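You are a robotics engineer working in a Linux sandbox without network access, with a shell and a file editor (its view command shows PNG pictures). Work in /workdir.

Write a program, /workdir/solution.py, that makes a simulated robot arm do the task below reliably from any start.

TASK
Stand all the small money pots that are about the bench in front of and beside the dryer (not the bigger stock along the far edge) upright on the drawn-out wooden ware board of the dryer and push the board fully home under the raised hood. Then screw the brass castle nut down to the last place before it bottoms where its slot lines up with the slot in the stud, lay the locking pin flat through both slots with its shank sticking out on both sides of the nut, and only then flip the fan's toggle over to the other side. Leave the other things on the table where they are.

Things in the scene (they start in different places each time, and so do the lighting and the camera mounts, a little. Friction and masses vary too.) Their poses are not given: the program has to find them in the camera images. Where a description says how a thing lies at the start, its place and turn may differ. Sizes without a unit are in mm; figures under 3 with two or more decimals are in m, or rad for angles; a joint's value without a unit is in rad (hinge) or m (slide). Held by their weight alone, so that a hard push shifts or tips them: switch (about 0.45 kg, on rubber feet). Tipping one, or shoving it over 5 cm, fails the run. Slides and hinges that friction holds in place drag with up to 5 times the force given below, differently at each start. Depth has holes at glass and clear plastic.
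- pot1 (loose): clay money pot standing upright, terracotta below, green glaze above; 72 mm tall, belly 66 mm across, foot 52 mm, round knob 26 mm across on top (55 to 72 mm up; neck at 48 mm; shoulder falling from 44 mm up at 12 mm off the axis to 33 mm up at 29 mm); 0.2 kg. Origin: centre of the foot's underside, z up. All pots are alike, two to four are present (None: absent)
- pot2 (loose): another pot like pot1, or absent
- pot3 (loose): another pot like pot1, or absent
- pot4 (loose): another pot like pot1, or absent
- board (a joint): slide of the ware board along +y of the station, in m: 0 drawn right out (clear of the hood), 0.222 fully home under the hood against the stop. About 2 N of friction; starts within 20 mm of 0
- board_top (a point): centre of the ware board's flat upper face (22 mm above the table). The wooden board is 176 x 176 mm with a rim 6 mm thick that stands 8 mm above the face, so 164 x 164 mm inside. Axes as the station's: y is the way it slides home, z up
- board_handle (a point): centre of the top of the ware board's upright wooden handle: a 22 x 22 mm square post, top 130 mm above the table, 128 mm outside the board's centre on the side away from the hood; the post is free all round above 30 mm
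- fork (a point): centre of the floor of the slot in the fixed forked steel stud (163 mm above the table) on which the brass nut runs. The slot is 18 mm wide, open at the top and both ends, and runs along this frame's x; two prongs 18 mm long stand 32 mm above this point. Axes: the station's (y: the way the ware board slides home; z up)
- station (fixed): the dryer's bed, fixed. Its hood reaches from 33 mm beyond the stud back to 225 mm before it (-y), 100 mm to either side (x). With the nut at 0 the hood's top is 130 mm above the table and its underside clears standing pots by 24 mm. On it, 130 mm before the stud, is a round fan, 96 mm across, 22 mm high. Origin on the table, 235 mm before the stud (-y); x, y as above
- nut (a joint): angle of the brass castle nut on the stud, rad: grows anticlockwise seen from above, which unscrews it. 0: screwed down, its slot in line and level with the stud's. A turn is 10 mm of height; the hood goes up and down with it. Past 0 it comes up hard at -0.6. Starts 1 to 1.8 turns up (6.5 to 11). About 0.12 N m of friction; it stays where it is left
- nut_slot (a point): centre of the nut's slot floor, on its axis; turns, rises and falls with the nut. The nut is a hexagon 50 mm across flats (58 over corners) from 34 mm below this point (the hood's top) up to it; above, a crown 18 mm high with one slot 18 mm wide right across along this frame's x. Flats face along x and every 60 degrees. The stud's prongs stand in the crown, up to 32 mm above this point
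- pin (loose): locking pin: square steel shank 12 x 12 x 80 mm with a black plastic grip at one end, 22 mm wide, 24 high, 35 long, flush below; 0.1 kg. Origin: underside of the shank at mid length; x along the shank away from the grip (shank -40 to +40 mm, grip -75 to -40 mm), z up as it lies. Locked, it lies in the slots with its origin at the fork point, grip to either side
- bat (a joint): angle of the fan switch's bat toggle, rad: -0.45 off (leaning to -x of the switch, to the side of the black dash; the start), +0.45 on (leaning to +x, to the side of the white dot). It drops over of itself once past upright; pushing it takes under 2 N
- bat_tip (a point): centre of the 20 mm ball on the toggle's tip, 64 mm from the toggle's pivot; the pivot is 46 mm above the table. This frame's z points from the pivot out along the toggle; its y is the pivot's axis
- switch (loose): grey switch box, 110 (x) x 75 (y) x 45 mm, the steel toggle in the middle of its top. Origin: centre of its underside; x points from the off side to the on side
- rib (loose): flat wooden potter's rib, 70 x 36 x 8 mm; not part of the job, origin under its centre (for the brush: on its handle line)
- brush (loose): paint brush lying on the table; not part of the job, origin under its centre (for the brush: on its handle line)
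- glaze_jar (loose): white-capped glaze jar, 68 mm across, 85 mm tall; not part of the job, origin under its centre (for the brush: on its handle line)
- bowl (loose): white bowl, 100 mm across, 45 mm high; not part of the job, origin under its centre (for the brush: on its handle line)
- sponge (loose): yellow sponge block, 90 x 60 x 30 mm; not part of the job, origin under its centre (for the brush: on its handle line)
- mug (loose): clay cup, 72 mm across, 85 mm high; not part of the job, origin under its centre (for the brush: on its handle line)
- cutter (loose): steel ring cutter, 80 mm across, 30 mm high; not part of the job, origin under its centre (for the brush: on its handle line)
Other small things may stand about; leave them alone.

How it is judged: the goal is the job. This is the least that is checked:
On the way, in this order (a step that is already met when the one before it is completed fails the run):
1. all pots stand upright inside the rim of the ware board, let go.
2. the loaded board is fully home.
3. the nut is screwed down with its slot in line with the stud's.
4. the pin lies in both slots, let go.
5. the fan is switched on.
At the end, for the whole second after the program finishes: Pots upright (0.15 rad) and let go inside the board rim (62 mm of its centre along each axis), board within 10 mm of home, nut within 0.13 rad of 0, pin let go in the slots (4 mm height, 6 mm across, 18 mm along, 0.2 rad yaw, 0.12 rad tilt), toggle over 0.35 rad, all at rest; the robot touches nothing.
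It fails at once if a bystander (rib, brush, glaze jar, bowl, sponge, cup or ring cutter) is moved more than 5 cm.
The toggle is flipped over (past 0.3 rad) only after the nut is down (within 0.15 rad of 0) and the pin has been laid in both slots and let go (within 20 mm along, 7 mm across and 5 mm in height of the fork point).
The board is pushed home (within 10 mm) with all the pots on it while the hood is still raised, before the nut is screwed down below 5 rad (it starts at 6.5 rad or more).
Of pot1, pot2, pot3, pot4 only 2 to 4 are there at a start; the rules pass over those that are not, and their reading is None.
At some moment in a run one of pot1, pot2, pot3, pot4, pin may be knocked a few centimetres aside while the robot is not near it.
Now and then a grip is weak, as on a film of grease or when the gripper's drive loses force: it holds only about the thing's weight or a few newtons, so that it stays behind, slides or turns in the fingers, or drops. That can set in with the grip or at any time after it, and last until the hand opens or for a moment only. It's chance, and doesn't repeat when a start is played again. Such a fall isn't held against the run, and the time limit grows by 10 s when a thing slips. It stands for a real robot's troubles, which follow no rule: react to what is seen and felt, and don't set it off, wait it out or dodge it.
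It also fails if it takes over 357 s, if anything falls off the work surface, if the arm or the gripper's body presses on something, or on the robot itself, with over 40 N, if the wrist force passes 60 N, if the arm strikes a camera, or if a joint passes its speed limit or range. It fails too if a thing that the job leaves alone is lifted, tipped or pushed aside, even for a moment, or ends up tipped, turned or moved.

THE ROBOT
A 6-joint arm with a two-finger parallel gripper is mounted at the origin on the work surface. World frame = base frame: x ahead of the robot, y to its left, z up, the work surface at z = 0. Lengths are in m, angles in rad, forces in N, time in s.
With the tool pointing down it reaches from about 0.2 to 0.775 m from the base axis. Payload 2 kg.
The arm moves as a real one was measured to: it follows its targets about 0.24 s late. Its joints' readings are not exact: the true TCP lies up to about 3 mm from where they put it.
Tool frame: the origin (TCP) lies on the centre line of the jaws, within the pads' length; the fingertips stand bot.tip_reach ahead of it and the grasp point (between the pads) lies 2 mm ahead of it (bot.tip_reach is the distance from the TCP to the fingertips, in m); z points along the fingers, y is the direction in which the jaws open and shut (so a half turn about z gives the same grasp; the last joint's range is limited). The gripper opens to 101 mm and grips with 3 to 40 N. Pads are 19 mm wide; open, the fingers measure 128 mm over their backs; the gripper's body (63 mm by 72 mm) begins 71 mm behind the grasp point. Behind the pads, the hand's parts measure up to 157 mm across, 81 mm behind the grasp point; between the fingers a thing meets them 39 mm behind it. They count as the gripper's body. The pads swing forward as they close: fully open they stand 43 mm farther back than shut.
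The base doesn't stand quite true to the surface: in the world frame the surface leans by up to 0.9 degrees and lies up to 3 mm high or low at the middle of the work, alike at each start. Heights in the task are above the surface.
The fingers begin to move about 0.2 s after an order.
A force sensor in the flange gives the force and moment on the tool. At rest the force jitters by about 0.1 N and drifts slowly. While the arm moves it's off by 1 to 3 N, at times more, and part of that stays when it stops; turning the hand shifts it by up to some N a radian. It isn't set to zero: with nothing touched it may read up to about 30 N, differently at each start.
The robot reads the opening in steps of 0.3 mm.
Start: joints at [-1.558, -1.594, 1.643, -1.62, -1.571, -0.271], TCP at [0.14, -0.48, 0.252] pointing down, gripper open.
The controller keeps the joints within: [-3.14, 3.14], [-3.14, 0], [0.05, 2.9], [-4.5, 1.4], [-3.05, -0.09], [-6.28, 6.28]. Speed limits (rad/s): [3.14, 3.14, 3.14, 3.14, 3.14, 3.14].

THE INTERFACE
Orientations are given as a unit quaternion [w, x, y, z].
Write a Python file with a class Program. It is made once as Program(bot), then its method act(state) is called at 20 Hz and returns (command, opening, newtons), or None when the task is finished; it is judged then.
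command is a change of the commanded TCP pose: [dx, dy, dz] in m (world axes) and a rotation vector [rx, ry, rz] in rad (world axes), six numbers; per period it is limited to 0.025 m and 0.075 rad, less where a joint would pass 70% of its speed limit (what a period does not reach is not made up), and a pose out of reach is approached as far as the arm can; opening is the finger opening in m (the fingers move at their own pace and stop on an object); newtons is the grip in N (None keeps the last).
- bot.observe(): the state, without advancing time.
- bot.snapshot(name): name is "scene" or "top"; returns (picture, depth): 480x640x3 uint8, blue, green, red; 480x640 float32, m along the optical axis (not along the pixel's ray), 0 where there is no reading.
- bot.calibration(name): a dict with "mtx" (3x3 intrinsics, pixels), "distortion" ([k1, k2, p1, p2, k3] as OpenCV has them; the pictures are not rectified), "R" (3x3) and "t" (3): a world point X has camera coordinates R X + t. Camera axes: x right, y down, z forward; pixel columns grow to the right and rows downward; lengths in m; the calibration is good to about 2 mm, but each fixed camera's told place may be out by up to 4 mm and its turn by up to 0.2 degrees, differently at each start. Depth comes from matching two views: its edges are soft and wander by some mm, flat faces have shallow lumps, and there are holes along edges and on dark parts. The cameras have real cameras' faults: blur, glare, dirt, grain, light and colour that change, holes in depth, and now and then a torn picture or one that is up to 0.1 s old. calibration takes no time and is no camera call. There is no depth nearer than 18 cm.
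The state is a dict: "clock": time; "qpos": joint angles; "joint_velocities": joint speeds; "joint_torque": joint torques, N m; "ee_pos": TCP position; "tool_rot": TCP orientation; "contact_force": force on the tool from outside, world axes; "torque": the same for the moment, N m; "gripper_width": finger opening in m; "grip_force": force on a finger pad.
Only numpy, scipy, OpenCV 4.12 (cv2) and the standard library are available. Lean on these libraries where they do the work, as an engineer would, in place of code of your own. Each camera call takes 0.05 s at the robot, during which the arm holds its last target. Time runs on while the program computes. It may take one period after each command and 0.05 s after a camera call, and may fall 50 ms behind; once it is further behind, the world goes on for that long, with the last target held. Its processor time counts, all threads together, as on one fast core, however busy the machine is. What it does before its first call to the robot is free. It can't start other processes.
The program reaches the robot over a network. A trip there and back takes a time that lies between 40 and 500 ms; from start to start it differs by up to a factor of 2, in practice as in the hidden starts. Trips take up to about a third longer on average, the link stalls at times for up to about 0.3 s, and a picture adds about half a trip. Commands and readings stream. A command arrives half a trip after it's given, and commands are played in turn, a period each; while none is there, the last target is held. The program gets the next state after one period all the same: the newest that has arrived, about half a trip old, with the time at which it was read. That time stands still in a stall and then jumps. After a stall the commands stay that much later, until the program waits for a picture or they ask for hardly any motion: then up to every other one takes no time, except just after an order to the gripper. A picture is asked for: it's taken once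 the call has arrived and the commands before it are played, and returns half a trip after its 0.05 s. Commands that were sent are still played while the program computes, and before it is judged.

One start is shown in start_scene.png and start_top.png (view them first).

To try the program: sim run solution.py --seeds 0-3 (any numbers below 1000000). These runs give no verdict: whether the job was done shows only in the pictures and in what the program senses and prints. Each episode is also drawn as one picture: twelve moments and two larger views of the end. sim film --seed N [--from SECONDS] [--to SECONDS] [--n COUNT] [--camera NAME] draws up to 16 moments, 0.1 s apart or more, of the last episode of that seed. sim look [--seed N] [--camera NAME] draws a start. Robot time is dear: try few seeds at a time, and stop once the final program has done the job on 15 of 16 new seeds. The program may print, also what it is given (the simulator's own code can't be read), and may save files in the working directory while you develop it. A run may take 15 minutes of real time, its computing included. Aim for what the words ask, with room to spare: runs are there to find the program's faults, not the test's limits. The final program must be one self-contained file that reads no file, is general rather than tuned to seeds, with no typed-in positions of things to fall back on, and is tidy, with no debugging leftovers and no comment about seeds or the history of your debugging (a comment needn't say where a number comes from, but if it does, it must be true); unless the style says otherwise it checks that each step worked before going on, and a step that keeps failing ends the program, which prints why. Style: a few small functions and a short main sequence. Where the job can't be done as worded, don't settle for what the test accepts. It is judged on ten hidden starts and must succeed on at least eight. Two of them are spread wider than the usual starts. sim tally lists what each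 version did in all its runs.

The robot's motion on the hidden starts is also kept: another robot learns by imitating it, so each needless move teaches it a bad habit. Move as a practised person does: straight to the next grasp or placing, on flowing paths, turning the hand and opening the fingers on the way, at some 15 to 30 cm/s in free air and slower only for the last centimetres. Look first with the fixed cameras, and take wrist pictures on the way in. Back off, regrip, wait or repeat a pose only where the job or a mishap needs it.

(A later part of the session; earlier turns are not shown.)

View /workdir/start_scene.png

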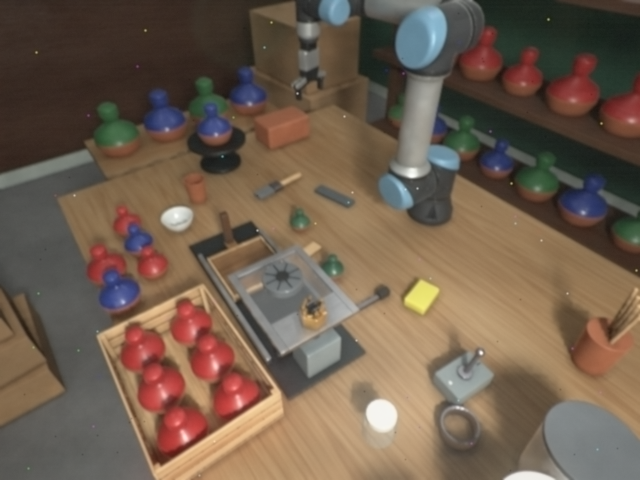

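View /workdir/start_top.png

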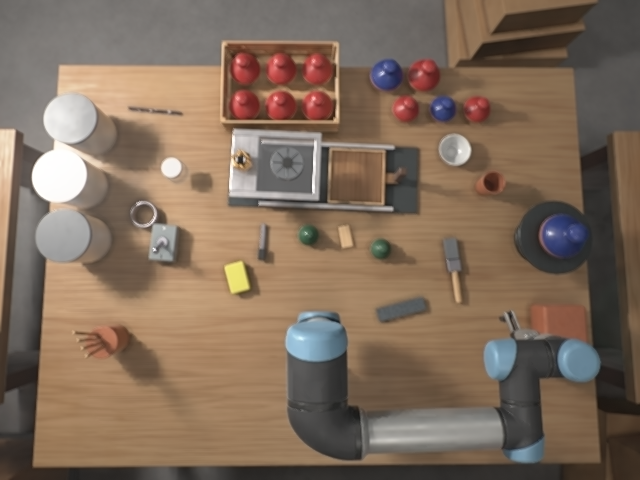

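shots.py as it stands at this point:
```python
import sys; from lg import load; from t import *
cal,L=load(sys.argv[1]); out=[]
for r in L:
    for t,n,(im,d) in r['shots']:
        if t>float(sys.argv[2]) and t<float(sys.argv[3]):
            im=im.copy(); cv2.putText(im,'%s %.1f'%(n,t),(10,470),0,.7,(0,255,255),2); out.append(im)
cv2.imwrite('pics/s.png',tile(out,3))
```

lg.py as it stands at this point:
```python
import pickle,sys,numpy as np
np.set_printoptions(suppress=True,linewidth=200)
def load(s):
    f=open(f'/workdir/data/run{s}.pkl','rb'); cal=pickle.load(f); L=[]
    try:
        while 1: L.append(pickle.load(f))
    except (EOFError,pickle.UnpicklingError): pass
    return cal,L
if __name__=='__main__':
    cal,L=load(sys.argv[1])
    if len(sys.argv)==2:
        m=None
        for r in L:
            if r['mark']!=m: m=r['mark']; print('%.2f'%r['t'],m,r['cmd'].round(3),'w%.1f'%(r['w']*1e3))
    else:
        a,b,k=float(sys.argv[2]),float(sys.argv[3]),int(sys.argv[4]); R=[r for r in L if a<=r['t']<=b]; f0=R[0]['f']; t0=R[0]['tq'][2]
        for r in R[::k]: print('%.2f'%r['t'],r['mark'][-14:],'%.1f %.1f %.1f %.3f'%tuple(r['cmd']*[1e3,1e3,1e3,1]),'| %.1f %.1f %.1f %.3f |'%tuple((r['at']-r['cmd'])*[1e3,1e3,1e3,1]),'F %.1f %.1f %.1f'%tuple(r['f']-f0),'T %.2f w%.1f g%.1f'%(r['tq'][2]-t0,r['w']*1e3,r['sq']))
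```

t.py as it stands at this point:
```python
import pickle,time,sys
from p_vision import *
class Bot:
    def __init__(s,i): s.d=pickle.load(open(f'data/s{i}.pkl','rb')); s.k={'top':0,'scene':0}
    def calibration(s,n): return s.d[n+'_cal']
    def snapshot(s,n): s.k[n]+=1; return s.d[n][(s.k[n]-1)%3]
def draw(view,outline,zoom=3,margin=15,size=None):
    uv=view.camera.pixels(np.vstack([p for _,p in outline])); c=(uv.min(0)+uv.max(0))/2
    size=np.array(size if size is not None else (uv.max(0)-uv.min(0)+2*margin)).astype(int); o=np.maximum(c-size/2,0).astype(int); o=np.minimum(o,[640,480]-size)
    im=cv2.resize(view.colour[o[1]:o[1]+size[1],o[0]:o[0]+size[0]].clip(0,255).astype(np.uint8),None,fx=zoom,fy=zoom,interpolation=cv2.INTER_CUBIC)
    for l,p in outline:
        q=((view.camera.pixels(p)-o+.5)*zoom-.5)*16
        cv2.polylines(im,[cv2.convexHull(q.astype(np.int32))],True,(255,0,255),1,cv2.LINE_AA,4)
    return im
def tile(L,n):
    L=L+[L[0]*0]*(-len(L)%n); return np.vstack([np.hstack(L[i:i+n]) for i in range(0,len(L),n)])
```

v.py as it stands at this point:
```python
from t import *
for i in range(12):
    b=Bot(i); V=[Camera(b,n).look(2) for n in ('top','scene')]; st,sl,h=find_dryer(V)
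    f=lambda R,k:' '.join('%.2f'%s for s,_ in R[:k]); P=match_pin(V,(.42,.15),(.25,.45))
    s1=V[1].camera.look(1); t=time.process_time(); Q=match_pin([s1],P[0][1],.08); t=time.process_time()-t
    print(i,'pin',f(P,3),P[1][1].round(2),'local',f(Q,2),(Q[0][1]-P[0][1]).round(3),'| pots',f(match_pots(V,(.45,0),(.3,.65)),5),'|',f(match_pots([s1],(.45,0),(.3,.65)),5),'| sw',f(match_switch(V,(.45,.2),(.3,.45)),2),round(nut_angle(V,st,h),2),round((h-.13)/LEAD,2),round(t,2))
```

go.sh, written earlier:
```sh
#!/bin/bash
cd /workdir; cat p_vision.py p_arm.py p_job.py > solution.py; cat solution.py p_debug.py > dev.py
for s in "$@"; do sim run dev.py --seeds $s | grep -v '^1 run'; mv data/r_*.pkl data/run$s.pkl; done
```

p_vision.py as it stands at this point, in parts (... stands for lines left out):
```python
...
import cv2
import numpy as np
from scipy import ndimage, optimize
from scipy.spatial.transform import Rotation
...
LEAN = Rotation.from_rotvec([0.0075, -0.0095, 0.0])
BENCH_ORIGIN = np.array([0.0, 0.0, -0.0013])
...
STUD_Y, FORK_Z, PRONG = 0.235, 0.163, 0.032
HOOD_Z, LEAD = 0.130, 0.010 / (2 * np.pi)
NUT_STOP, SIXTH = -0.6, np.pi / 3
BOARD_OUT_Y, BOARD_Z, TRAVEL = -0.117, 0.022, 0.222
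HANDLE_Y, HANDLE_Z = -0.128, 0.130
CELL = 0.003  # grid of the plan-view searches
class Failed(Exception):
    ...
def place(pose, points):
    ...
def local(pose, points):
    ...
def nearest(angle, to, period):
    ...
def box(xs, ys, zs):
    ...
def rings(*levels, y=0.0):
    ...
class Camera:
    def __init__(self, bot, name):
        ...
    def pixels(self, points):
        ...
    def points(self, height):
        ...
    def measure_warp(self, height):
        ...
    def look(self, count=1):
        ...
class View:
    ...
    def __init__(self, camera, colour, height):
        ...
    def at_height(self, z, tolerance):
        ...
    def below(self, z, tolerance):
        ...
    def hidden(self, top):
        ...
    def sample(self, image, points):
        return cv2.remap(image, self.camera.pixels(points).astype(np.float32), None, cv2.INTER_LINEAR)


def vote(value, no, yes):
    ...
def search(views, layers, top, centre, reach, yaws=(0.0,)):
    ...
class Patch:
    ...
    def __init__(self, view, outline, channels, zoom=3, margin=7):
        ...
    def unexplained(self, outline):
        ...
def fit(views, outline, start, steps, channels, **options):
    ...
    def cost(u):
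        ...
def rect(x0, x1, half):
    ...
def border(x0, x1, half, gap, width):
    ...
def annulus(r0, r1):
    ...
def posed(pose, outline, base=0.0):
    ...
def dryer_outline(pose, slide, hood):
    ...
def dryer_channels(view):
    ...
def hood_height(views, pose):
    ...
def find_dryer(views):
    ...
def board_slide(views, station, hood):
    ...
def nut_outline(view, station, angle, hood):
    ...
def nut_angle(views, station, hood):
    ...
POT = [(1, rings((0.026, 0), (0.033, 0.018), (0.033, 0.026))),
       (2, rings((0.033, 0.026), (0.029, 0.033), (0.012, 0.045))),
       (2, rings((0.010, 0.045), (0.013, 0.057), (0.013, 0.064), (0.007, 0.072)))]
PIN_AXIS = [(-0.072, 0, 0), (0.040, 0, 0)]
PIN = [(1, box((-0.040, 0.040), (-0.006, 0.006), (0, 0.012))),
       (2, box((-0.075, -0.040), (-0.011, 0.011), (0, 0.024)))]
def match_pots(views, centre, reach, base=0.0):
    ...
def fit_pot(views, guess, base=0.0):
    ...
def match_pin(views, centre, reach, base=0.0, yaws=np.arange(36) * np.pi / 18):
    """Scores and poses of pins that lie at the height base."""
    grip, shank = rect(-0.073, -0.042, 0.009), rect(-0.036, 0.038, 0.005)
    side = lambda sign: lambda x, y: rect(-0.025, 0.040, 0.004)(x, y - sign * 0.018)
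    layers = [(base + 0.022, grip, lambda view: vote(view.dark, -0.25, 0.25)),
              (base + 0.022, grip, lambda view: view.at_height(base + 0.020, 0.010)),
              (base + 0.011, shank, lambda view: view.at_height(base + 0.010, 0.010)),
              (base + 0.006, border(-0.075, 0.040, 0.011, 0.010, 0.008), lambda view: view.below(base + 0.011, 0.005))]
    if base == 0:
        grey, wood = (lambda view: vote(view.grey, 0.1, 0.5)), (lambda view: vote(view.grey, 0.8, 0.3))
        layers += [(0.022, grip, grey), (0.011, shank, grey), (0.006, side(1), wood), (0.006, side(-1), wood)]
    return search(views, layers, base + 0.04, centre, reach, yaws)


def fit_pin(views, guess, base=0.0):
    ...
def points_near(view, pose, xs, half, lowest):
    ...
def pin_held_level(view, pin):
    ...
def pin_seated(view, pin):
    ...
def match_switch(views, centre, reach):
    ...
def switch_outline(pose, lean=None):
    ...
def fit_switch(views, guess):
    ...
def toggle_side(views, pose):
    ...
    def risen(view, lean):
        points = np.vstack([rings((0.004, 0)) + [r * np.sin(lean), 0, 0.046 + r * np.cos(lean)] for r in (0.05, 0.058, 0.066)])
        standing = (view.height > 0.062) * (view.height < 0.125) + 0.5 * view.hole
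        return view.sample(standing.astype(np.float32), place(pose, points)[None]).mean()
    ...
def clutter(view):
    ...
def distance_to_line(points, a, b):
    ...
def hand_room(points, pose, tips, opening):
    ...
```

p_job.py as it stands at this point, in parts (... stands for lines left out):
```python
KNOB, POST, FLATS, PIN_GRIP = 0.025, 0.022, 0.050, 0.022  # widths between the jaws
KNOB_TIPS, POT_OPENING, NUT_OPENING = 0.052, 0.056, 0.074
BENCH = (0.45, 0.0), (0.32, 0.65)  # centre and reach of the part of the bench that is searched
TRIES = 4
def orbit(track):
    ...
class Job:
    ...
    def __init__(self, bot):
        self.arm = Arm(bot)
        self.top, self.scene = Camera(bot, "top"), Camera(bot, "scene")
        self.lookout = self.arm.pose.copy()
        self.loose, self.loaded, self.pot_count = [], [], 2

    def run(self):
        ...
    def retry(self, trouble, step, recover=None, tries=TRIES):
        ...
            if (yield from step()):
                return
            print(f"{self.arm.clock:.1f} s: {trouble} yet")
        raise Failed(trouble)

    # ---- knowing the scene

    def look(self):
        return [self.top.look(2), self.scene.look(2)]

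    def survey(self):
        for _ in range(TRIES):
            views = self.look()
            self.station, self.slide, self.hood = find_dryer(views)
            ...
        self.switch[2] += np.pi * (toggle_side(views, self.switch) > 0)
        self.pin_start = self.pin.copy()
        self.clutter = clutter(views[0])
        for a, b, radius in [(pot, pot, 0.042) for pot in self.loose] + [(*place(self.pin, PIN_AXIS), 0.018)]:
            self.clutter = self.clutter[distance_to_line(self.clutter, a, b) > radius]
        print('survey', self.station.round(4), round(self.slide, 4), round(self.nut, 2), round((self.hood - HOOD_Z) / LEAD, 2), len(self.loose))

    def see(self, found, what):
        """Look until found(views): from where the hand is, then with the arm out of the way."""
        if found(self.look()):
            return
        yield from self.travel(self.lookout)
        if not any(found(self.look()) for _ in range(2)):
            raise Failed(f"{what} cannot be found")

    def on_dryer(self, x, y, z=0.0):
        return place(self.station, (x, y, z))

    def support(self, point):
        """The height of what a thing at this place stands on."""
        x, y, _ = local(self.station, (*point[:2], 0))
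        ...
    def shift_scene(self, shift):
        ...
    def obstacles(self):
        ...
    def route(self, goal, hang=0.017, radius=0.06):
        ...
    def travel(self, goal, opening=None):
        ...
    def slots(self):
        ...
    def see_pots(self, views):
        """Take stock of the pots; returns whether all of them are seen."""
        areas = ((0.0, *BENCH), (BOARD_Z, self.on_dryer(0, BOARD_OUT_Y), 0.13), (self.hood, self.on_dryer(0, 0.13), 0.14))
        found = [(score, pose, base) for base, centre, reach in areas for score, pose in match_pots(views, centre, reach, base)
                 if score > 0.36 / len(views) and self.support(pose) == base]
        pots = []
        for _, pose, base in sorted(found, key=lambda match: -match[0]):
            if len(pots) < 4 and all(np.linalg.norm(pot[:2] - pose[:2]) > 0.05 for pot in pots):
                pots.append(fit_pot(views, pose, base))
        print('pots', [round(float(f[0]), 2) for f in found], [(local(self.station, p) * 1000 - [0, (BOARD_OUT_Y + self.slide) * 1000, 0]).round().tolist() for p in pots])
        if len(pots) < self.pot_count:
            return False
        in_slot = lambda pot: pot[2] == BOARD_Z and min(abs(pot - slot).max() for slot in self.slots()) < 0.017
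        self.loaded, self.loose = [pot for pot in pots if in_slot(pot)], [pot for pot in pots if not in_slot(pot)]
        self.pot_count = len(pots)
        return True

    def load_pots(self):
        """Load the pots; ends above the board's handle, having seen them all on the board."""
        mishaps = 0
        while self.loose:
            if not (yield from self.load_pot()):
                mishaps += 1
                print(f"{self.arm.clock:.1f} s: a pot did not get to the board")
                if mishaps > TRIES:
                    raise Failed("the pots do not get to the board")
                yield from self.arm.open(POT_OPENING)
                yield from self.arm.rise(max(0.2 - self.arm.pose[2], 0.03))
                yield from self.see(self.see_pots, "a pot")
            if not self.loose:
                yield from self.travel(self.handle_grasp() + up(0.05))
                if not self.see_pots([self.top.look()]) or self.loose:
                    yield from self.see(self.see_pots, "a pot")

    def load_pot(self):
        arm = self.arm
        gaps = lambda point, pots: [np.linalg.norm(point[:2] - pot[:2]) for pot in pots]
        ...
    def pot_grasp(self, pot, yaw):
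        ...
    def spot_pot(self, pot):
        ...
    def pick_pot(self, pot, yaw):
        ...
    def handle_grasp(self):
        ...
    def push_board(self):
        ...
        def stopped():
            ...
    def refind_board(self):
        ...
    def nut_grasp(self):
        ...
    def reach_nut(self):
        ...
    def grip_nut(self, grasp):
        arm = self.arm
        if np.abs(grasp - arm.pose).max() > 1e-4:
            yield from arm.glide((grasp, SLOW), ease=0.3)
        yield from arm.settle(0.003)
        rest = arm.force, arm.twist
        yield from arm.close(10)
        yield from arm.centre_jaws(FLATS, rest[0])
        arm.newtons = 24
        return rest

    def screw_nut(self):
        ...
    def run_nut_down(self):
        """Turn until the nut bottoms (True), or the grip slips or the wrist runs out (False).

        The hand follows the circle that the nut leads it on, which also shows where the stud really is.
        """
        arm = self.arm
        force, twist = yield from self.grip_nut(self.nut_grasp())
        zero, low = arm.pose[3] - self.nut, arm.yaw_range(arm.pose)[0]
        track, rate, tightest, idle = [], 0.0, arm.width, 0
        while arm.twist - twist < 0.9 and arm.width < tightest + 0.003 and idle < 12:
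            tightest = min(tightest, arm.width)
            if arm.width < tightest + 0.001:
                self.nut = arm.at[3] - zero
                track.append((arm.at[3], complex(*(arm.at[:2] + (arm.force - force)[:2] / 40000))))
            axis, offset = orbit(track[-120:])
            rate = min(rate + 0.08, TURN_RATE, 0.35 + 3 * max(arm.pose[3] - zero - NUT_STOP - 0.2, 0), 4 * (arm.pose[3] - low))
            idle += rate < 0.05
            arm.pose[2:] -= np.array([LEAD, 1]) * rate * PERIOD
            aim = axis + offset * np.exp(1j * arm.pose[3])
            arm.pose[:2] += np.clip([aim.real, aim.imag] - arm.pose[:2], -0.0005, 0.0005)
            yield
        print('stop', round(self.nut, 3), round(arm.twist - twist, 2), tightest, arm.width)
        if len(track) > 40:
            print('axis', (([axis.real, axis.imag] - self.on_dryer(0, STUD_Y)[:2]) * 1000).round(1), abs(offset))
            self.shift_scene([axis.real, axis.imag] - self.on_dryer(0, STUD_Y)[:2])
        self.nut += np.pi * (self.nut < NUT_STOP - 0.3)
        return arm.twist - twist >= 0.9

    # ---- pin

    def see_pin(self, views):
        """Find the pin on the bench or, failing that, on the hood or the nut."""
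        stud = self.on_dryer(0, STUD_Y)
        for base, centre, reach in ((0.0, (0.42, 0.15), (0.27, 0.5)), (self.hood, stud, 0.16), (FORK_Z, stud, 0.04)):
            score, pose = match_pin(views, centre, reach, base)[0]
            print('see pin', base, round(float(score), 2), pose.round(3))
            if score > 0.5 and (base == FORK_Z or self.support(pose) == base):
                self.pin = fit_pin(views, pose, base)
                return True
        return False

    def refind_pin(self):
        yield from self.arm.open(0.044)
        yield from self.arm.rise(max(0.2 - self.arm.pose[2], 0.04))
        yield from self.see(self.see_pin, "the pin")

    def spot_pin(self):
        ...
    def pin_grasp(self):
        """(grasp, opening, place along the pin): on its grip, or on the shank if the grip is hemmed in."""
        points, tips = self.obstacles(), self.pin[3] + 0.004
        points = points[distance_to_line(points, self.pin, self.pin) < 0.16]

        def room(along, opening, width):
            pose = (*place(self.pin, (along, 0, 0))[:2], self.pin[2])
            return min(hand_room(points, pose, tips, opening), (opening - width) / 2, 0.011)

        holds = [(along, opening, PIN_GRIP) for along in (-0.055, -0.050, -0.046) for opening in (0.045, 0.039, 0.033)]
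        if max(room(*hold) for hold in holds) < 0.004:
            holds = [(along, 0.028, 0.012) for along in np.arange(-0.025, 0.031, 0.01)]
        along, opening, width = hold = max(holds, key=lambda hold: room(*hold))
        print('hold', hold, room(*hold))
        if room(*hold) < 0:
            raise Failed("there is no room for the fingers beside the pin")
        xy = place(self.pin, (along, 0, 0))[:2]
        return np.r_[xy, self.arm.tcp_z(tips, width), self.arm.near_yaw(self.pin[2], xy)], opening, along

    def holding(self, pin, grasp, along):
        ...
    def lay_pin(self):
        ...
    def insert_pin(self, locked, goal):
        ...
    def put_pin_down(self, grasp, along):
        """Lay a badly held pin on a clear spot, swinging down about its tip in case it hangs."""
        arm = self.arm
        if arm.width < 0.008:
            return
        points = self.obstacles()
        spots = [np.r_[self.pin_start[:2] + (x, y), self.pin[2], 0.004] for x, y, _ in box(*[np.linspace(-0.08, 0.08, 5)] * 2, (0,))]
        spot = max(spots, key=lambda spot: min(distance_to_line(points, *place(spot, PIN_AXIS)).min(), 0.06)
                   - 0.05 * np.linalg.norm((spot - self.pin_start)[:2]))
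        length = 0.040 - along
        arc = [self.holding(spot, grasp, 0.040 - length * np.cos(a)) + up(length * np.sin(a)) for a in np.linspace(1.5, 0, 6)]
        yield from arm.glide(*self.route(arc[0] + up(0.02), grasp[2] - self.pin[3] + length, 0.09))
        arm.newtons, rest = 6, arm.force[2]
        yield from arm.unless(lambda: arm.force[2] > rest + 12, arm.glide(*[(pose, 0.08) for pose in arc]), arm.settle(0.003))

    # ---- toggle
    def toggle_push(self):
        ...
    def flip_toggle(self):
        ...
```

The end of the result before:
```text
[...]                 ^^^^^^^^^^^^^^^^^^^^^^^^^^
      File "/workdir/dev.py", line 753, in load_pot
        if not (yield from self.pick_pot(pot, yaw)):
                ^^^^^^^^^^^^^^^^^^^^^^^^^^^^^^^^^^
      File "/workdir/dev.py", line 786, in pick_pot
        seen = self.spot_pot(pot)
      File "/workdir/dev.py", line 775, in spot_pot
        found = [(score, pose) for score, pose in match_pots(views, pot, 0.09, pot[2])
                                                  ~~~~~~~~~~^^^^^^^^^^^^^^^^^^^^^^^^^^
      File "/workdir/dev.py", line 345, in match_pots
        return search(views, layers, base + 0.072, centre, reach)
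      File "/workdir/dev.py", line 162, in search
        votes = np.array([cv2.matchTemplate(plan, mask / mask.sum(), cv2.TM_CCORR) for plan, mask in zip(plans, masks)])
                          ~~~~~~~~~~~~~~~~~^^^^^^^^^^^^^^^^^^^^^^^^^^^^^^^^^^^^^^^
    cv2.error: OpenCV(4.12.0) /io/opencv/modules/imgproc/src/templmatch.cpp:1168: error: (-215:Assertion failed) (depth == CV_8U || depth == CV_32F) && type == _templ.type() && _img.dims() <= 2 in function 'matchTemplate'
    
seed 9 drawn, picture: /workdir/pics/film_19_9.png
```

```bash
cd /workdir; sed -i 's/return cv2.remap(image, /return cv2.remap(image.astype(np.float32), /; s/view.sample(standing.astype(np.float32), /view.sample(standing, /' p_vision.py; ./go.sh 0 9
```

```text
seed 0: ran (54.87 s, 0.79 s of it while the program computed)
  peaks (forces smoothed over 0.04 s; joint_speed as a share of its limit): {'wrist_N': 32.23, 'joint_speed': 0.54}
  printed:
    pots [0.54, 0.27] [[-177.0, 60.0, 0.0], [-174.0, 263.0, 0.0]]
    see pin 0.0 0.85 [0.453 0.303 0.   ]
    survey [ 0.5927 -0.031   0.0838] 0.0061 8.96 9.55 2
    spot 0.31 [-0.5 -3. ]
    spot 0.33 [-0.3 -0.6]
    pots [0.74, 0.59] [[-41.0, 45.0, 22.0], [-40.0, -42.0, 22.0]]
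    centre 0.0216 8.2 [0.9 0.1 0. ]
    home -0.0019 True 10.2 0.021597
    centre 0.0548 3.3 [ 0.6 -0.2  0. ]
    stop -0.565 1.02 0.049454000000000005 0.049454000000000005
    axis [ 0.2 -1.3] 0.0010920742465695948
    centre 0.0498 -0.9 [ 0. -0. -0.]
    nut width 0.049454000000000005
    hold (-0.055, 0.045, 0.022) 0.011
    spot pin 0.91 [-0.0006 -0.0018  0.0011  0.    ]
    level 116 [0.00038417 0.0095666 ]
    seated 146 -0.0486 0.002 0.1877
    Done.
seed 0 drawn, picture: /workdir/pics/film_20_0.png
seed 9: ran (77.68 s, 1.71 s of it while the program computed)
  peaks (forces smoothed over 0.04 s; joint_speed as a share of its limit): {'wrist_N': 20.66, 'joint_speed': 0.68}
  printed:
    pots [0.75, 0.71, 0.5] [[-196.0, -56.0, 0.0], [-202.0, 146.0, 0.0], [-84.0, -383.0, 0.0]]
    see pin 0.0 0.58 [0.438 0.195 0.349]
    survey [0.6153 0.0878 0.0584] 0.0034 9.19 9.52 3
    spot 0.63 [-0.3 -2.2]
    spot 0.75 [-1.3 -3. ]
    spot 0.59 [-1.3 -4.7]
    pots [0.71] [[-40.0, 41.0, 22.0]]
    pots [0.7, 0.63, 0.5] [[39.0, -45.0, 22.0], [-40.0, 40.0, 22.0], [-39.0, -42.0, 22.0]]
    centre 0.0219 -10.9 [-0.8 -0.  -0. ]
    home -0.0003 True 6.8 0.021910000000000002
    centre 0.0504 10.4 [ 1.9 -0.3  0. ]
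    stop -0.569 1.02 0.049454000000000005 0.049454000000000005
    axis [ 1.4 -3. ] 0.0026891210673096553
    centre 0.0498 -0.6 [ 0.1 -0.  -0. ]
    nut width 0.049454000000000005
    hold (-0.055, 0.045, 0.022) 0.011
    spot pin -0.4 [-0.0184  0.0073 -0.1185  0.    ]
    moved pin 0.71 [-0.0569  0.0562  0.2657  0.    ]
    hold (np.float64(0.025), 0.028, 0.012) 0.003164556017594777
    55.7 s: the pin does not lie in the slots yet
    see pin 0.0 0.49 [ 0.219 -0.318  4.712]
    see pin 0.13 0.16 [0.674 0.193 0.   ]
    see pin 0.163 0.14 [0.575 0.28  4.189]
    see pin 0.0 0.68 [0.402 0.162 0.698]
    hold (-0.055, 0.045, 0.022) 0.011
    spot pin 0.73 [-0.0009 -0.004  -0.0146  0.    ]
    level 141 [0.00257616 0.01069746]
    seated 156 -0.0536 -0.0003 0.1842
    Done.
seed 9 drawn, picture: /workdir/pics/film_21_9.png
```

```bash
cd /workdir; python3 shots.py 9 15 99; cat > pk.py <<'E'
import sys; from lg import *
for s in sys.argv[1:]:
    cal,L=load(s); f0=L[0]['f']; D={}
    for r in L:
        k='/'.join(r['mark'].split('/')[:4]); d=r['f']-f0
        if np.linalg.norm(d)>max(14,D.get(k,(0,))[0]): D[k]=(np.linalg.norm(d),r['t'],d.round())
    for k,v in D.items(): print(s,k,'%.0f at %.1f'%v[:2],v[2])
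E
python3 pk.py 0 9; python3 lg.py 9 | awk '$1>44'
```

View /workdir/pics/s.png

```text
0 retry/push_board/unless 16 at 20.8 [  5. -15.  -1.]
0 retry/push_board/open/until 32 at 21.1 [  8. -31.  -4.]
0 reach_nut/travel 15 at 24.5 [ -4. -14.   0.]
0 retry/screw_nut/run_nut_down/grip_nut 20 at 27.9 [12. -8. 14.]
0 retry/screw_nut/run_nut_down 27 at 36.1 [-16. -17.  14.]
0 retry/screw_nut/open/until 17 at 36.5 [ -8. -11.   9.]
0 retry/screw_nut/grip_nut/close 19 at 38.5 [ -7. -12.  13.]
0 retry/screw_nut/glide 15 at 39.5 [ -8. -12.   4.]
0 retry/screw_nut/settle/until 15 at 39.8 [ -6. -14.   3.]
0 retry/lay_pin/travel 14 at 41.5 [ -2. -14.   1.]
9 retry/push_board/close/until 22 at 24.8 [-17.   2.  14.]
9 retry/push_board/centre_jaws/glide 14 at 25.1 [-11.   0.   8.]
9 retry/push_board/unless 14 at 25.2 [-11.   0.   8.]
9 retry/push_board/open/until 23 at 28.0 [  5. -23.  -2.]
9 retry/screw_nut/run_nut_down/grip_nut 15 at 35.1 [12. -4.  9.]
9 retry/screw_nut/run_nut_down 18 at 39.0 [-9. -0. 15.]
9 retry/screw_nut/open/until 20 at 44.7 [ 11.  10. -13.]
9 retry/lay_pin/close/until 25 at 67.8 [-10.  -3.  23.]
44.23 retry/screw_nut/open/until [ 0.6    0.317  0.157 -5.408] w49.5
44.73 retry/screw_nut/grip_nut/glide [ 0.6    0.318  0.157 -5.402] w56.0
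45.08 retry/screw_nut/grip_nut/settle/until [ 0.602  0.319  0.157 -5.254] w63.9
45.58 retry/screw_nut/grip_nut/close/until [ 0.602  0.319  0.157 -5.254] w63.9
46.12 retry/screw_nut/grip_nut/centre_jaws/glide [ 0.602  0.319  0.157 -5.254] w49.8
46.28 retry/screw_nut/glide [ 0.602  0.319  0.157 -5.253] w49.8
47.33 retry/screw_nut/settle/until [ 0.602  0.319  0.158 -4.654] w49.5
47.68 retry/screw_nut/open/until [ 0.602  0.319  0.158 -4.654] w49.5
48.03 retry/lay_pin/travel [ 0.602  0.319  0.159 -4.654] w54.5
51.27 retry/lay_pin/lower/unless [ 0.4    0.263  0.08  -5.652] w27.9
52.27 retry/lay_pin/close/until [ 0.4    0.263  0.02  -5.652] w27.9
52.88 retry/lay_pin/put_pin_down/glide [ 0.4    0.263  0.021 -5.652] w10.6
54.58 retry/lay_pin/put_pin_down/unless [ 0.428  0.175  0.059 -5.652] w10.6
55.67 retry/refind_pin/open/until [ 0.417  0.166  0.024 -5.652] w11.3
56.02 retry/refind_pin/rise/glide [ 0.417  0.166  0.025 -5.652] w15.3
57.07 retry/refind_pin/see/travel [ 0.417  0.166  0.2   -5.651] w44.1
61.88 retry/lay_pin/travel [ 0.143 -0.478  0.255 -1.287] w44.1
65.69 retry/lay_pin/lower/unless [ 0.35   0.12   0.129 -2.523] w45.1
67.26 retry/lay_pin/close/until [ 0.35   0.12   0.019 -2.523] w45.1
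67.86 retry/lay_pin/insert_pin/unless [ 0.35   0.12   0.019 -2.523] w21.3
69.86 retry/lay_pin/insert_pin/lower/unless [ 0.547  0.316  0.242 -3.083] w21.3
71.86 retry/lay_pin/open/until [ 0.547  0.316  0.184 -3.083] w21.3
72.21 retry/lay_pin/travel [ 0.547  0.316  0.184 -3.083] w25.4
73.51 retry/flip_toggle/glide [ 0.446  0.45   0.171 -2.974] w-0.0
76.07 retry/flip_toggle/settle/until [ 0.474  0.455  0.181 -2.974] w-0.0
76.12  [ 0.474  0.455  0.181 -2.974] w-0.0
```

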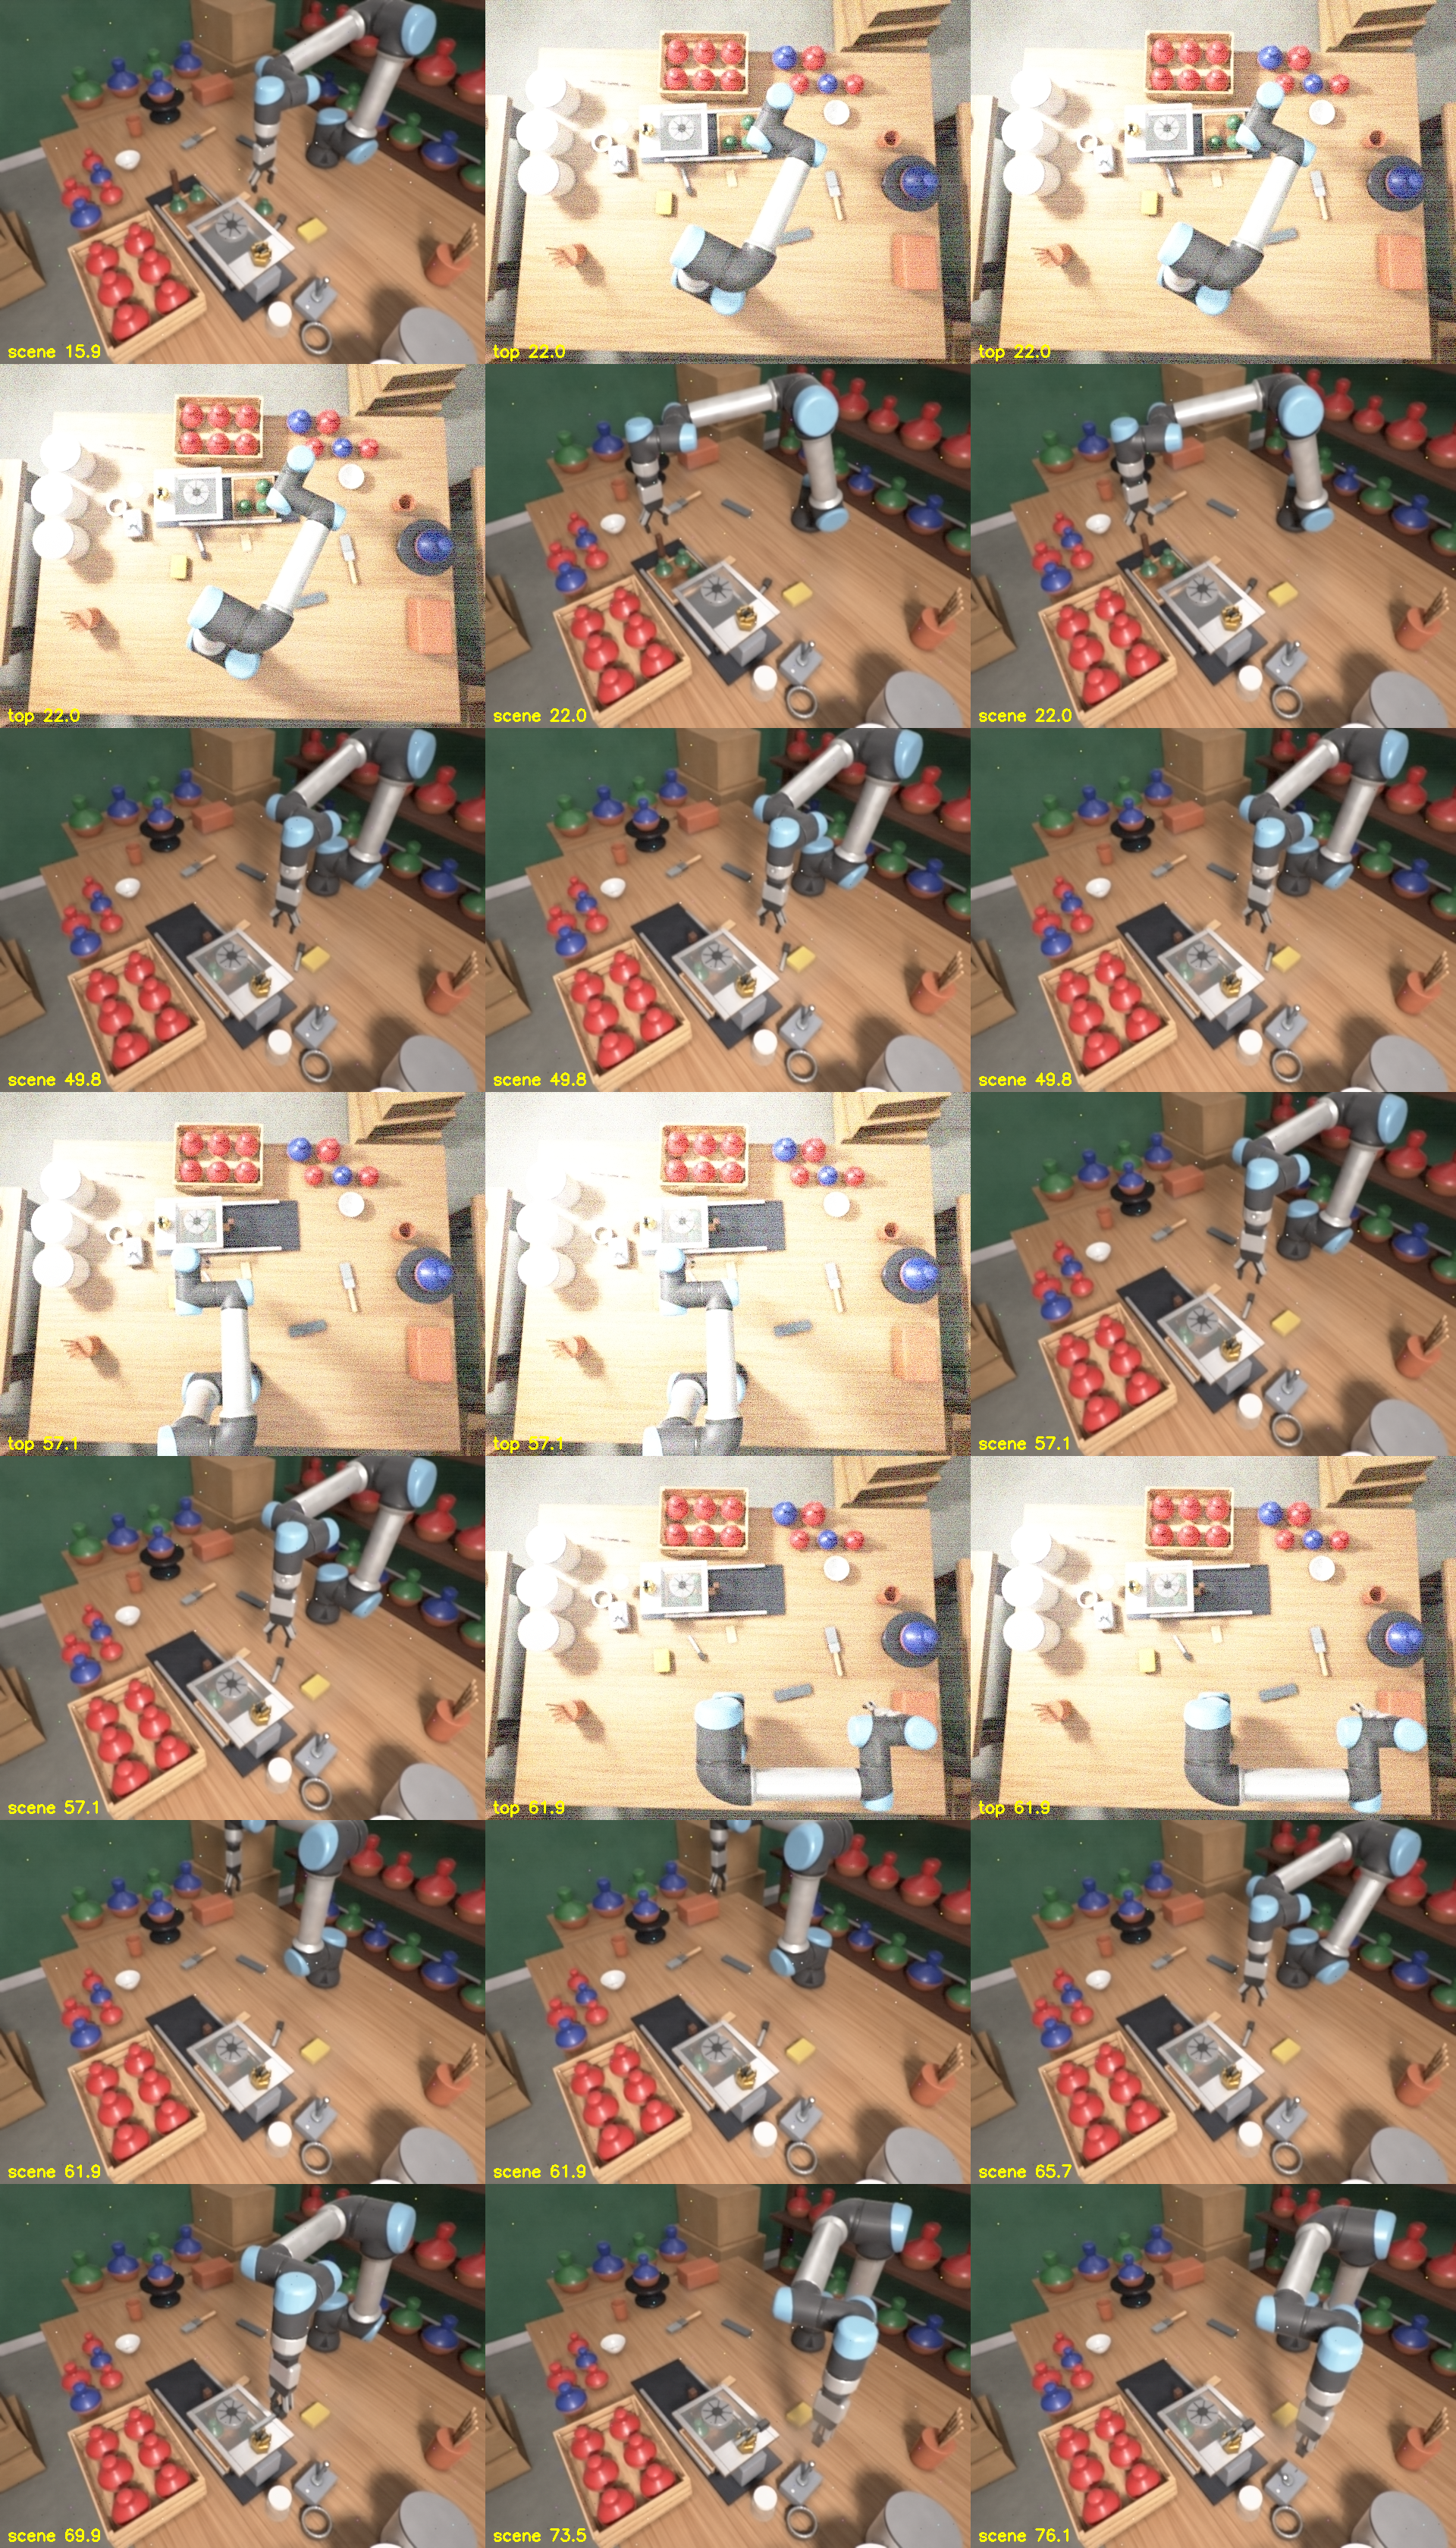

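```bash
cd /workdir; python3 lg.py 9 67.2 68.3 2 | cut -d'|' -f2-; python3 - <<'E'
s=open('p_vision.py').read()
s=s.replace("""        layers += [(0.022, grip, grey), (0.011, shank, grey), (0.006, side(1), wood), (0.006, side(-1), wood)]
""","""        layers += [(0.022, grip, grey), (0.011, shank, grey), (0.006, side(1), wood), (0.006, side(-1), wood),
                   (0.012, border(-0.075, 0.040, 0.011, 0.006, 0.006), wood)]
""").replace("""rect(-0.025, 0.040, 0.004)(x, y - sign * 0.018)""","""rect(-0.025, 0.040, 0.003)(x, y - sign * 0.016)""").replace("vote(view.grey, 0.8, 0.3)","vote(view.grey, 0.7, 0.3)")
open('p_vision.py','w').write(s)
E
cat >> t.py <<'E'
def replay(seed):
    from lg import load
    cal,L=load(seed); S=[s for r in L for s in r['shots']]
    class B:
        def __init__(s): s.q=[]
        def calibration(s,n): return cal[n]
        def snapshot(s,n): return s.q.pop(0)
    b=B(); C={n:Camera(b,n) for n in cal}
    def view(*ks):
        b.q=[S[k][2] for k in ks]; return C[S[ks[0]][1]].look(len(ks))
    return S,view
E
cat > v.py <<'E'
from t import *
f=lambda R,k:' '.join('%.2f'%s for s,_ in R[:k])
for i in range(12):
    b=Bot(i); V=[Camera(b,n).look(2) for n in ('top','scene')]; st,sl,h=find_dryer(V)
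    P=match_pin(V,(.42,.15),(.27,.5)); s1=V[1].camera.look(1); Q=match_pin([s1],P[0][1],.09)
    print(i,'pin',f(P,3),P[1][1].round(2),'local',f(Q,2),'slide',round(sl,3),board_slide(V,st,h).round(3))
S,view=replay(9); V=[view(0,1),view(2,3)]; st,sl,h=find_dryer(V); print([(k,round(s[0]),s[1]) for k,s in enumerate(S)])
V=[view(15,16),view(17,18)]; print(f(match_pin(V,(.42,.15),(.27,.5)),3),f(match_pin(V[1:],(.42,.15),.15),3),board_slide(V,st,.13))
V=[view(8,9),view(10,11)];print(board_slide(V,st,h))
E
python3 v.py
```

```text
 0.1 -0.0 6.8 -0.000 | F 0.0 0.0 0.0 T 0.00 w45.1 g0.0
 0.1 -0.0 3.2 -0.000 | F 0.4 0.2 0.2 T 0.01 w45.1 g0.0
 0.0 -0.0 1.5 -0.000 | F 0.3 -0.1 0.1 T -0.00 w45.1 g0.0
 -0.0 -0.0 0.6 -0.000 | F -0.0 0.3 0.3 T 0.00 w45.1 g0.0
 -0.0 -0.0 0.3 -0.000 | F 0.1 -0.1 0.2 T 0.01 w38.8 g0.0
 -0.0 -0.0 0.1 -0.000 | F 0.0 0.0 0.0 T -0.00 w26.3 g0.0
 0.2 -0.0 0.2 -0.000 | F -0.9 0.0 5.6 T 0.00 w21.3 g22.2
 0.2 -0.0 -1.3 -0.000 | F -1.5 0.1 6.2 T 0.01 w21.3 g22.3
 0.0 -0.2 -9.8 0.001 | F -1.9 -0.3 6.4 T 0.00 w21.3 g22.4
 -2.2 -2.4 -28.0 0.007 | F 0.7 0.1 0.9 T -0.01 w21.3 g21.8
 -9.3 -9.0 -50.0 0.026 | F -0.0 0.2 -1.4 T 0.01 w21.3 g22.0
0 pin 0.84 0.40 0.36 [ 0.2  -0.17  1.75] local 0.91 0.37 slide 0.007 0.006
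1 pin 0.80 0.39 0.36 [0.5  0.5  3.32] local 0.75 0.30 slide 0.001 0.0
2 pin 0.86 0.38 0.33 [ 0.67 -0.24  1.4 ] local 0.88 0.35 slide 0.0 0.0
3 pin 0.75 0.35 0.33 [ 0.52 -0.1   1.75] local 0.67 0.39 slide 0.016 0.015
4 pin 0.79 0.37 0.36 [ 0.52 -0.16  1.57] local 0.90 0.51 slide 0.017 0.015
5 pin 0.84 0.34 0.34 [ 0.39 -0.04  4.36] local 0.82 0.30 slide -0.002 0.0
6 pin 0.85 0.41 0.37 [0.52 0.28 1.57] local 0.89 0.38 slide 0.013 0.012
7 pin 0.84 0.44 0.39 [ 0.2  -0.18  1.4 ] local 0.84 0.40 slide 0.009 0.009
8 pin 0.74 0.32 0.31 [0.53 0.58 1.22] local 0.62 0.31 slide 0.006 0.006
9 pin 0.60 0.38 0.37 [ 0.21 -0.32  4.54] local 0.31 0.31 slide 0.004 0.003
10 pin 0.79 0.38 0.36 [ 0.52 -0.18  1.57] local 0.76 0.33 slide 0.011 0.009
11 pin 0.59 0.39 0.37 [ 0.2  -0.18  1.75] local 0.71 0.34 slide 0.004 0.003
[(0, 0, 'top'), (1, 0, 'top'), (2, 0, 'scene'), (3, 0, 'scene'), (4, 4, 'scene'), (5, 10, 'scene'), (6, 16, 'scene'), (7, 22, 'top'), (8, 22, 'top'), (9, 22, 'top'), (10, 22, 'scene'), (11, 22, 'scene'), (12, 50, 'scene'), (13, 50, 'scene'), (14, 50, 'scene'), (15, 57, 'top'), (16, 57, 'top'), (17, 57, 'scene'), (18, 57, 'scene'), (19, 62, 'top'), (20, 62, 'top'), (21, 62, 'scene'), (22, 62, 'scene'), (23, 66, 'scene'), (24, 70, 'scene'), (25, 74, 'scene'), (26, 76, 'scene')]
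0.42 0.42 0.42 0.73 0.36 0.29 0.219
0.006
```

```bash
cd /workdir; python3 - <<'E'
s=open('p_job.py').read()
def rep(a,b):
    global s
    assert a in s,a
    s=s.replace(a,b)
rep('''    def look(self):
        return [self.top.look(2), self.scene.look(2)]''','''    def look(self, count=2):
        return [self.top.look(count), self.scene.look(count)]''')
a=s.index("    def see(self"); b=s.index("    def on_dryer")
s=s[:a]+'''    def look_from_aside(self, found, point, what):
        """Take the arm out of the cameras' way, to above this point, and look until found(views)."""
        yield from self.travel(np.r_[point[:2], 0.25, self.arm.near_yaw(self.arm.pose[3], point)])
        if not any(found(self.look()) for _ in range(2)):
            raise Failed(f"{what} cannot be found")

'''+s[b:]
rep("self.lookout = self.arm.pose.copy()","self.start = self.arm.pose.copy()")
rep('''                yield from self.see(self.see_pots, "a pot")
            if not self.loose:
                yield from self.travel(self.handle_grasp() + up(0.05))
                if not self.see_pots([self.top.look()]) or self.loose:
                    yield from self.see(self.see_pots, "a pot")
''','''                yield from self.refind_pots()
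            if not self.loose:
                yield from self.travel(self.handle_grasp() + up(0.05))
                if not self.see_pots(self.look(1)) or self.loose:
                    yield from self.refind_pots()

    def refind_pots(self):
        if not self.see_pots(self.look()):
            yield from self.look_from_aside(self.see_pots, self.start, "a pot")
''')
rep("score > 0.36 / len(views) and","score > 0.18 and")
rep("complex(*(arm.at[:2] + (arm.force - force)[:2] / 40000))","complex(*arm.at[:2])")
rep("force, twist = yield from self.grip_nut","twist = yield from self.grip_nut")
rep('''        rest = arm.force, arm.twist
        yield from arm.close(10)
        yield from arm.centre_jaws(FLATS, rest[0])
        arm.newtons = 24
        return rest''','''        force, twist = arm.force, arm.twist
        yield from arm.close(10)
        yield from arm.centre_jaws(FLATS, force)
        arm.newtons = 24
        return twist''')
rep("def see_pin(self, views):","def see_pin(self, views, area=BENCH):")
rep("((0.0, (0.42, 0.15), (0.27, 0.5)),","((0.0, *area),")
rep('''        yield from self.see(self.see_pin, "the pin")
''','''        if not self.see_pin([self.scene.look(2)], (self.pin, 0.18)):
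            yield from self.look_from_aside(self.see_pin, self.on_dryer(-0.1, -0.2), "the pin")
''')
rep("self.pin[3] + 0.004","self.pin[3] + 0.0055")
rep('''arm.glide(*[(pose, 0.08) for pose in arc]), arm.settle(0.003))
''','''arm.glide(*[(pose, 0.08) for pose in arc]), arm.settle(0.003))
        self.pin = spot
''')
open('p_job.py','w').write(s)
E
./go.sh 2 3 4 5 | grep -v drawn
```

```text
seed 2: ran (66.36 s, 1.73 s of it while the program computed)
  peaks (forces smoothed over 0.04 s; joint_speed as a share of its limit): {'wrist_N': 30.95, 'joint_speed': 0.45}
  printed:
    pots [0.8, 0.72, 0.7, 0.62] [[-174.0, -207.0, 0.0], [-195.0, 296.0, 0.0], [-171.0, -62.0, 0.0], [-14.0, -253.0, 0.0]]
    see pin 0.0 0.84 [0.414 0.246 0.175]
    survey [ 0.5862 -0.0568 -0.081 ] 0.0002 6.6 6.99 4
    spot 0.76 [-1.  -6.8]
    spot 0.71 [-1.2 -4.1]
    spot 0.5 [-1.  -3.8]
    spot 0.69 [-0.3 -2.5]
    pots [0.65, 0.55, 0.53, 0.49] [[38.0, -40.0, 22.0], [38.0, 41.0, 22.0], [-42.0, -42.0, 22.0], [-42.0, 45.0, 22.0]]
    centre 0.0216 5.8 [ 0.7 -0.1  0. ]
    home -0.0012 True 8.7 0.021597
    centre 0.0513 1.8 [-0. -0.  0.]
    stop -0.677 1.75 0.050706 0.050706
    axis [ 1.1 -3.8] 0.003959450896050228
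    centre 0.0498 0.5 [ 0. -0. -0.]
    nut width 0.049454000000000005
    hold (-0.055, 0.045, 0.022) 0.011
    spot pin 0.89 [-0.0027 -0.0033 -0.0093  0.    ]
    level 106 [-0.00158539  0.00846267]
    seated 124 -0.0621 0.0069 0.1842
    Done.
seed 3: stopped at 73.33 s: the program stopped with an error, or used up its computing time (73.33 s, 3.28 s of it while the program computed)
  peaks (forces smoothed over 0.04 s; joint_speed as a share of its limit): {'wrist_N': 31.42, 'joint_speed': 0.44}
  printed:
    Traceback (most recent call last):
      File "/workdir/dev.py", line 1076, in act
        pickle.dump(dict(t=st['clock'], mark=getattr(s.job, 'mark', '/'.join(names[1:])), cmd=a.pose.copy(), at=a.at, f=a.force, tq=st['torque'], w=a.width, sq=a.squeeze, op=a.opening, q=st['qpos'], shots=s.b.shots), s.f); s.f.flush()
        ~~~~~~~~~~~^^^^^^^^^^^^^^^^^^^^^^^^^^^^^^^^^^^^^^^^^^^^^^^^^^^^^^^^^^^^^^^^^^^^^^^^^^^^^^^^^^^^^^^^^^^^^^^^^^^^^^^^^^^^^^^^^^^^^^^^^^^^^^^^^^^^^^^^^^^^^^^^^^^^^^^^^^^^^^^^^^^^^^^^^^^^^^^^^^^^^^^^^^^^^^^^^^^^^^^^^^
    OSError: [Errno 27] File too large
    pots [0.76, 0.75, 0.72, 0.6] [[-222.0, -273.0, 0.0], [-141.0, -403.0, 0.0], [-238.0, -168.0, 0.0], [-168.0, 80.0, 0.0]]
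    see pin 0.0 0.73 [0.405 0.192 5.76 ]
    survey [0.6177 0.0623 0.0136] 0.0148 8.16 8.36 4
    spot 0.73 [ 0.8 -2.6]
    spot 0.41 [ 1.2 -2.9]
    spot 0.76 [ 0.4 -3.1]
    spot 0.71 [ 0.3 -1.8]
    pots [0.65, 0.56, 0.53, 0.41] [[37.0, -40.0, 22.0], [-42.0, 41.0, 22.0], [37.0, 39.0, 22.0], [-40.0, -42.0, 22.0]]
    centre 0.0216 10.4 [1.1 0.  0. ]
    home -0.0016 True 4.1 0.021597
    centre 0.0523 -2.5 [-0.1  0.4 -0. ]
    stop -0.703 1.02 0.051332 0.051332
    axis [-0.1  0.5] 0.00017637754708702577
    centre 0.0501 1.5 [-0.1  0.   0. ]
    nut width 0.049454000000000005
    hold (-0.055, 0.045, 0.022) 0.011
    spot pin -0.28 [-0.0524 -0.0184  0.4924  0.    ]
    moved pin 0.31 [-0.0643  0.0718 -2.4733  0.    ]
    56.4 s: the pin does not lie in the slots yet
    see pin 0.0 0.38 [0.519 0.445 5.236]
    see pin 0.13 0.23 [0.678 0.169 0.   ]
    see pin 0.163 0.32 [0.585 0.268 4.014]
    see pin 0.0 0.53 [0.384 0.273 0.   ]
    hold (np.float64(0.015), 0.028, 0.012) 0.008
    spot pin 0.2 [ 0.0029 -0.0047  0.0546  0.    ]
    moved pin 0.3 [ 0.0116 -0.0041  3.2405  0.    ]
    64.1 s: the pin does not lie in the slots yet
    see pin 0.0 0.4 [0.519 0.45  5.236]
    see pin 0.13 0.22 [0.678 0.169 0.   ]
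    see pin 0.163 0.33 [0.585 0.268 4.014]
    see pin 0.0 0.54 [0.384 0.273 0.   ]
    hold (np.float64(0.015), 0.028, 0.012) 0.008
    spot pin 0.18 [ 0.0023 -0.0051  0.041   0.    ]
    moved pin 0.29 [ 0.012  -0.0037  3.2425  0.    ]
    72.4 s: the pin does not lie in the slots yet
seed 4: ran (62.04 s, 1.23 s of it while the program computed)
  peaks (forces smoothed over 0.04 s; joint_speed as a share of its limit): {'wrist_N': 20.65, 'joint_speed': 0.44}
  printed:
    pots [0.78, 0.73, 0.72] [[-171.0, -130.0, 0.0], [-172.0, 12.0, 0.0], [-69.0, -266.0, 0.0]]
    see pin 0.0 0.85 [0.348 0.282 0.175]
    survey [ 0.6355  0.0008 -0.0834] 0.0169 8.16 8.62 3
    spot 0.77 [-1.5 -6.1]
    spot 0.62 [-2.7 -5.3]
    spot 0.67 [-1.3 -6.8]
    pots [0.68, 0.48, 0.47] [[35.0, -44.0, 22.0], [-45.0, -43.0, 22.0], [-45.0, 40.0, 22.0]]
    centre 0.0238 20.6 [ 3.  -0.3  0. ]
    home 0.0002 True 9.9 0.021910000000000002
    centre 0.051 4.7 [ 0.2 -0.9  0. ]
    stop -0.668 1.87 0.050393 0.050393
    axis [ 1.6 -0.8] 0.0013114513492480059
    centre 0.0498 0.4 [ 0. -0. -0.]
    nut width 0.049454000000000005
    hold (-0.046, 0.045, 0.022) 0.00865004778768482
    spot pin 0.91 [-0.0021 -0.0042 -0.0029  0.    ]
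    level 116 [5.60183525e-05 1.12673540e-02]
    seated 188 -0.0574 0.0014 0.1852
    Done.
seed 5: ran (66.3 s, 1.25 s of it while the program computed)
  peaks (forces smoothed over 0.04 s; joint_speed as a share of its limit): {'wrist_N': 28.19, 'joint_speed': 0.44}
  printed:
    pots [0.74, 0.71, 0.69] [[-291.0, -171.0, 0.0], [-194.0, 216.0, 0.0], [-137.0, -266.0, 0.0]]
    see pin 0.0 0.81 [0.417 0.153 5.585]
    survey [ 0.6219 -0.0861 -0.0459] -0.0016 10.69 10.95 3
    spot 0.67 [-3.1 -9.2]
    spot 0.7 [-1.5 -8.4]
    spot 0.59 [-1. -8.]
    spot 0.76 [-0.  -8.5]
    spot 0.6 [-1.4 -3.6]
    pots [0.67, 0.62, 0.5] [[-41.0, -31.0, 22.0], [40.0, -34.0, 22.0], [-41.0, 39.0, 22.0]]
    centre 0.0219 2.1 [ 0.2 -0.   0. ]
    home -0.0013 True 6.6 0.021910000000000002
    centre 0.0501 -4.5 [-0.2 -0.5 -0. ]
    stop -0.617 1.69 0.049767000000000006 0.049767000000000006
    axis [-0.5 -0.6] 0.0003731635909088115
    centre 0.0501 -0.1 [ 0. -0. -0.]
    nut width 0.049454000000000005
    hold (-0.055, 0.045, 0.022) 0.011
    spot pin 0.81 [-0.0041 -0.0023  0.0254  0.    ]
    level 85 [-0.00070289  0.00725992]
    seated 126 -0.0513 -0.0033 0.1864
    Done.
```

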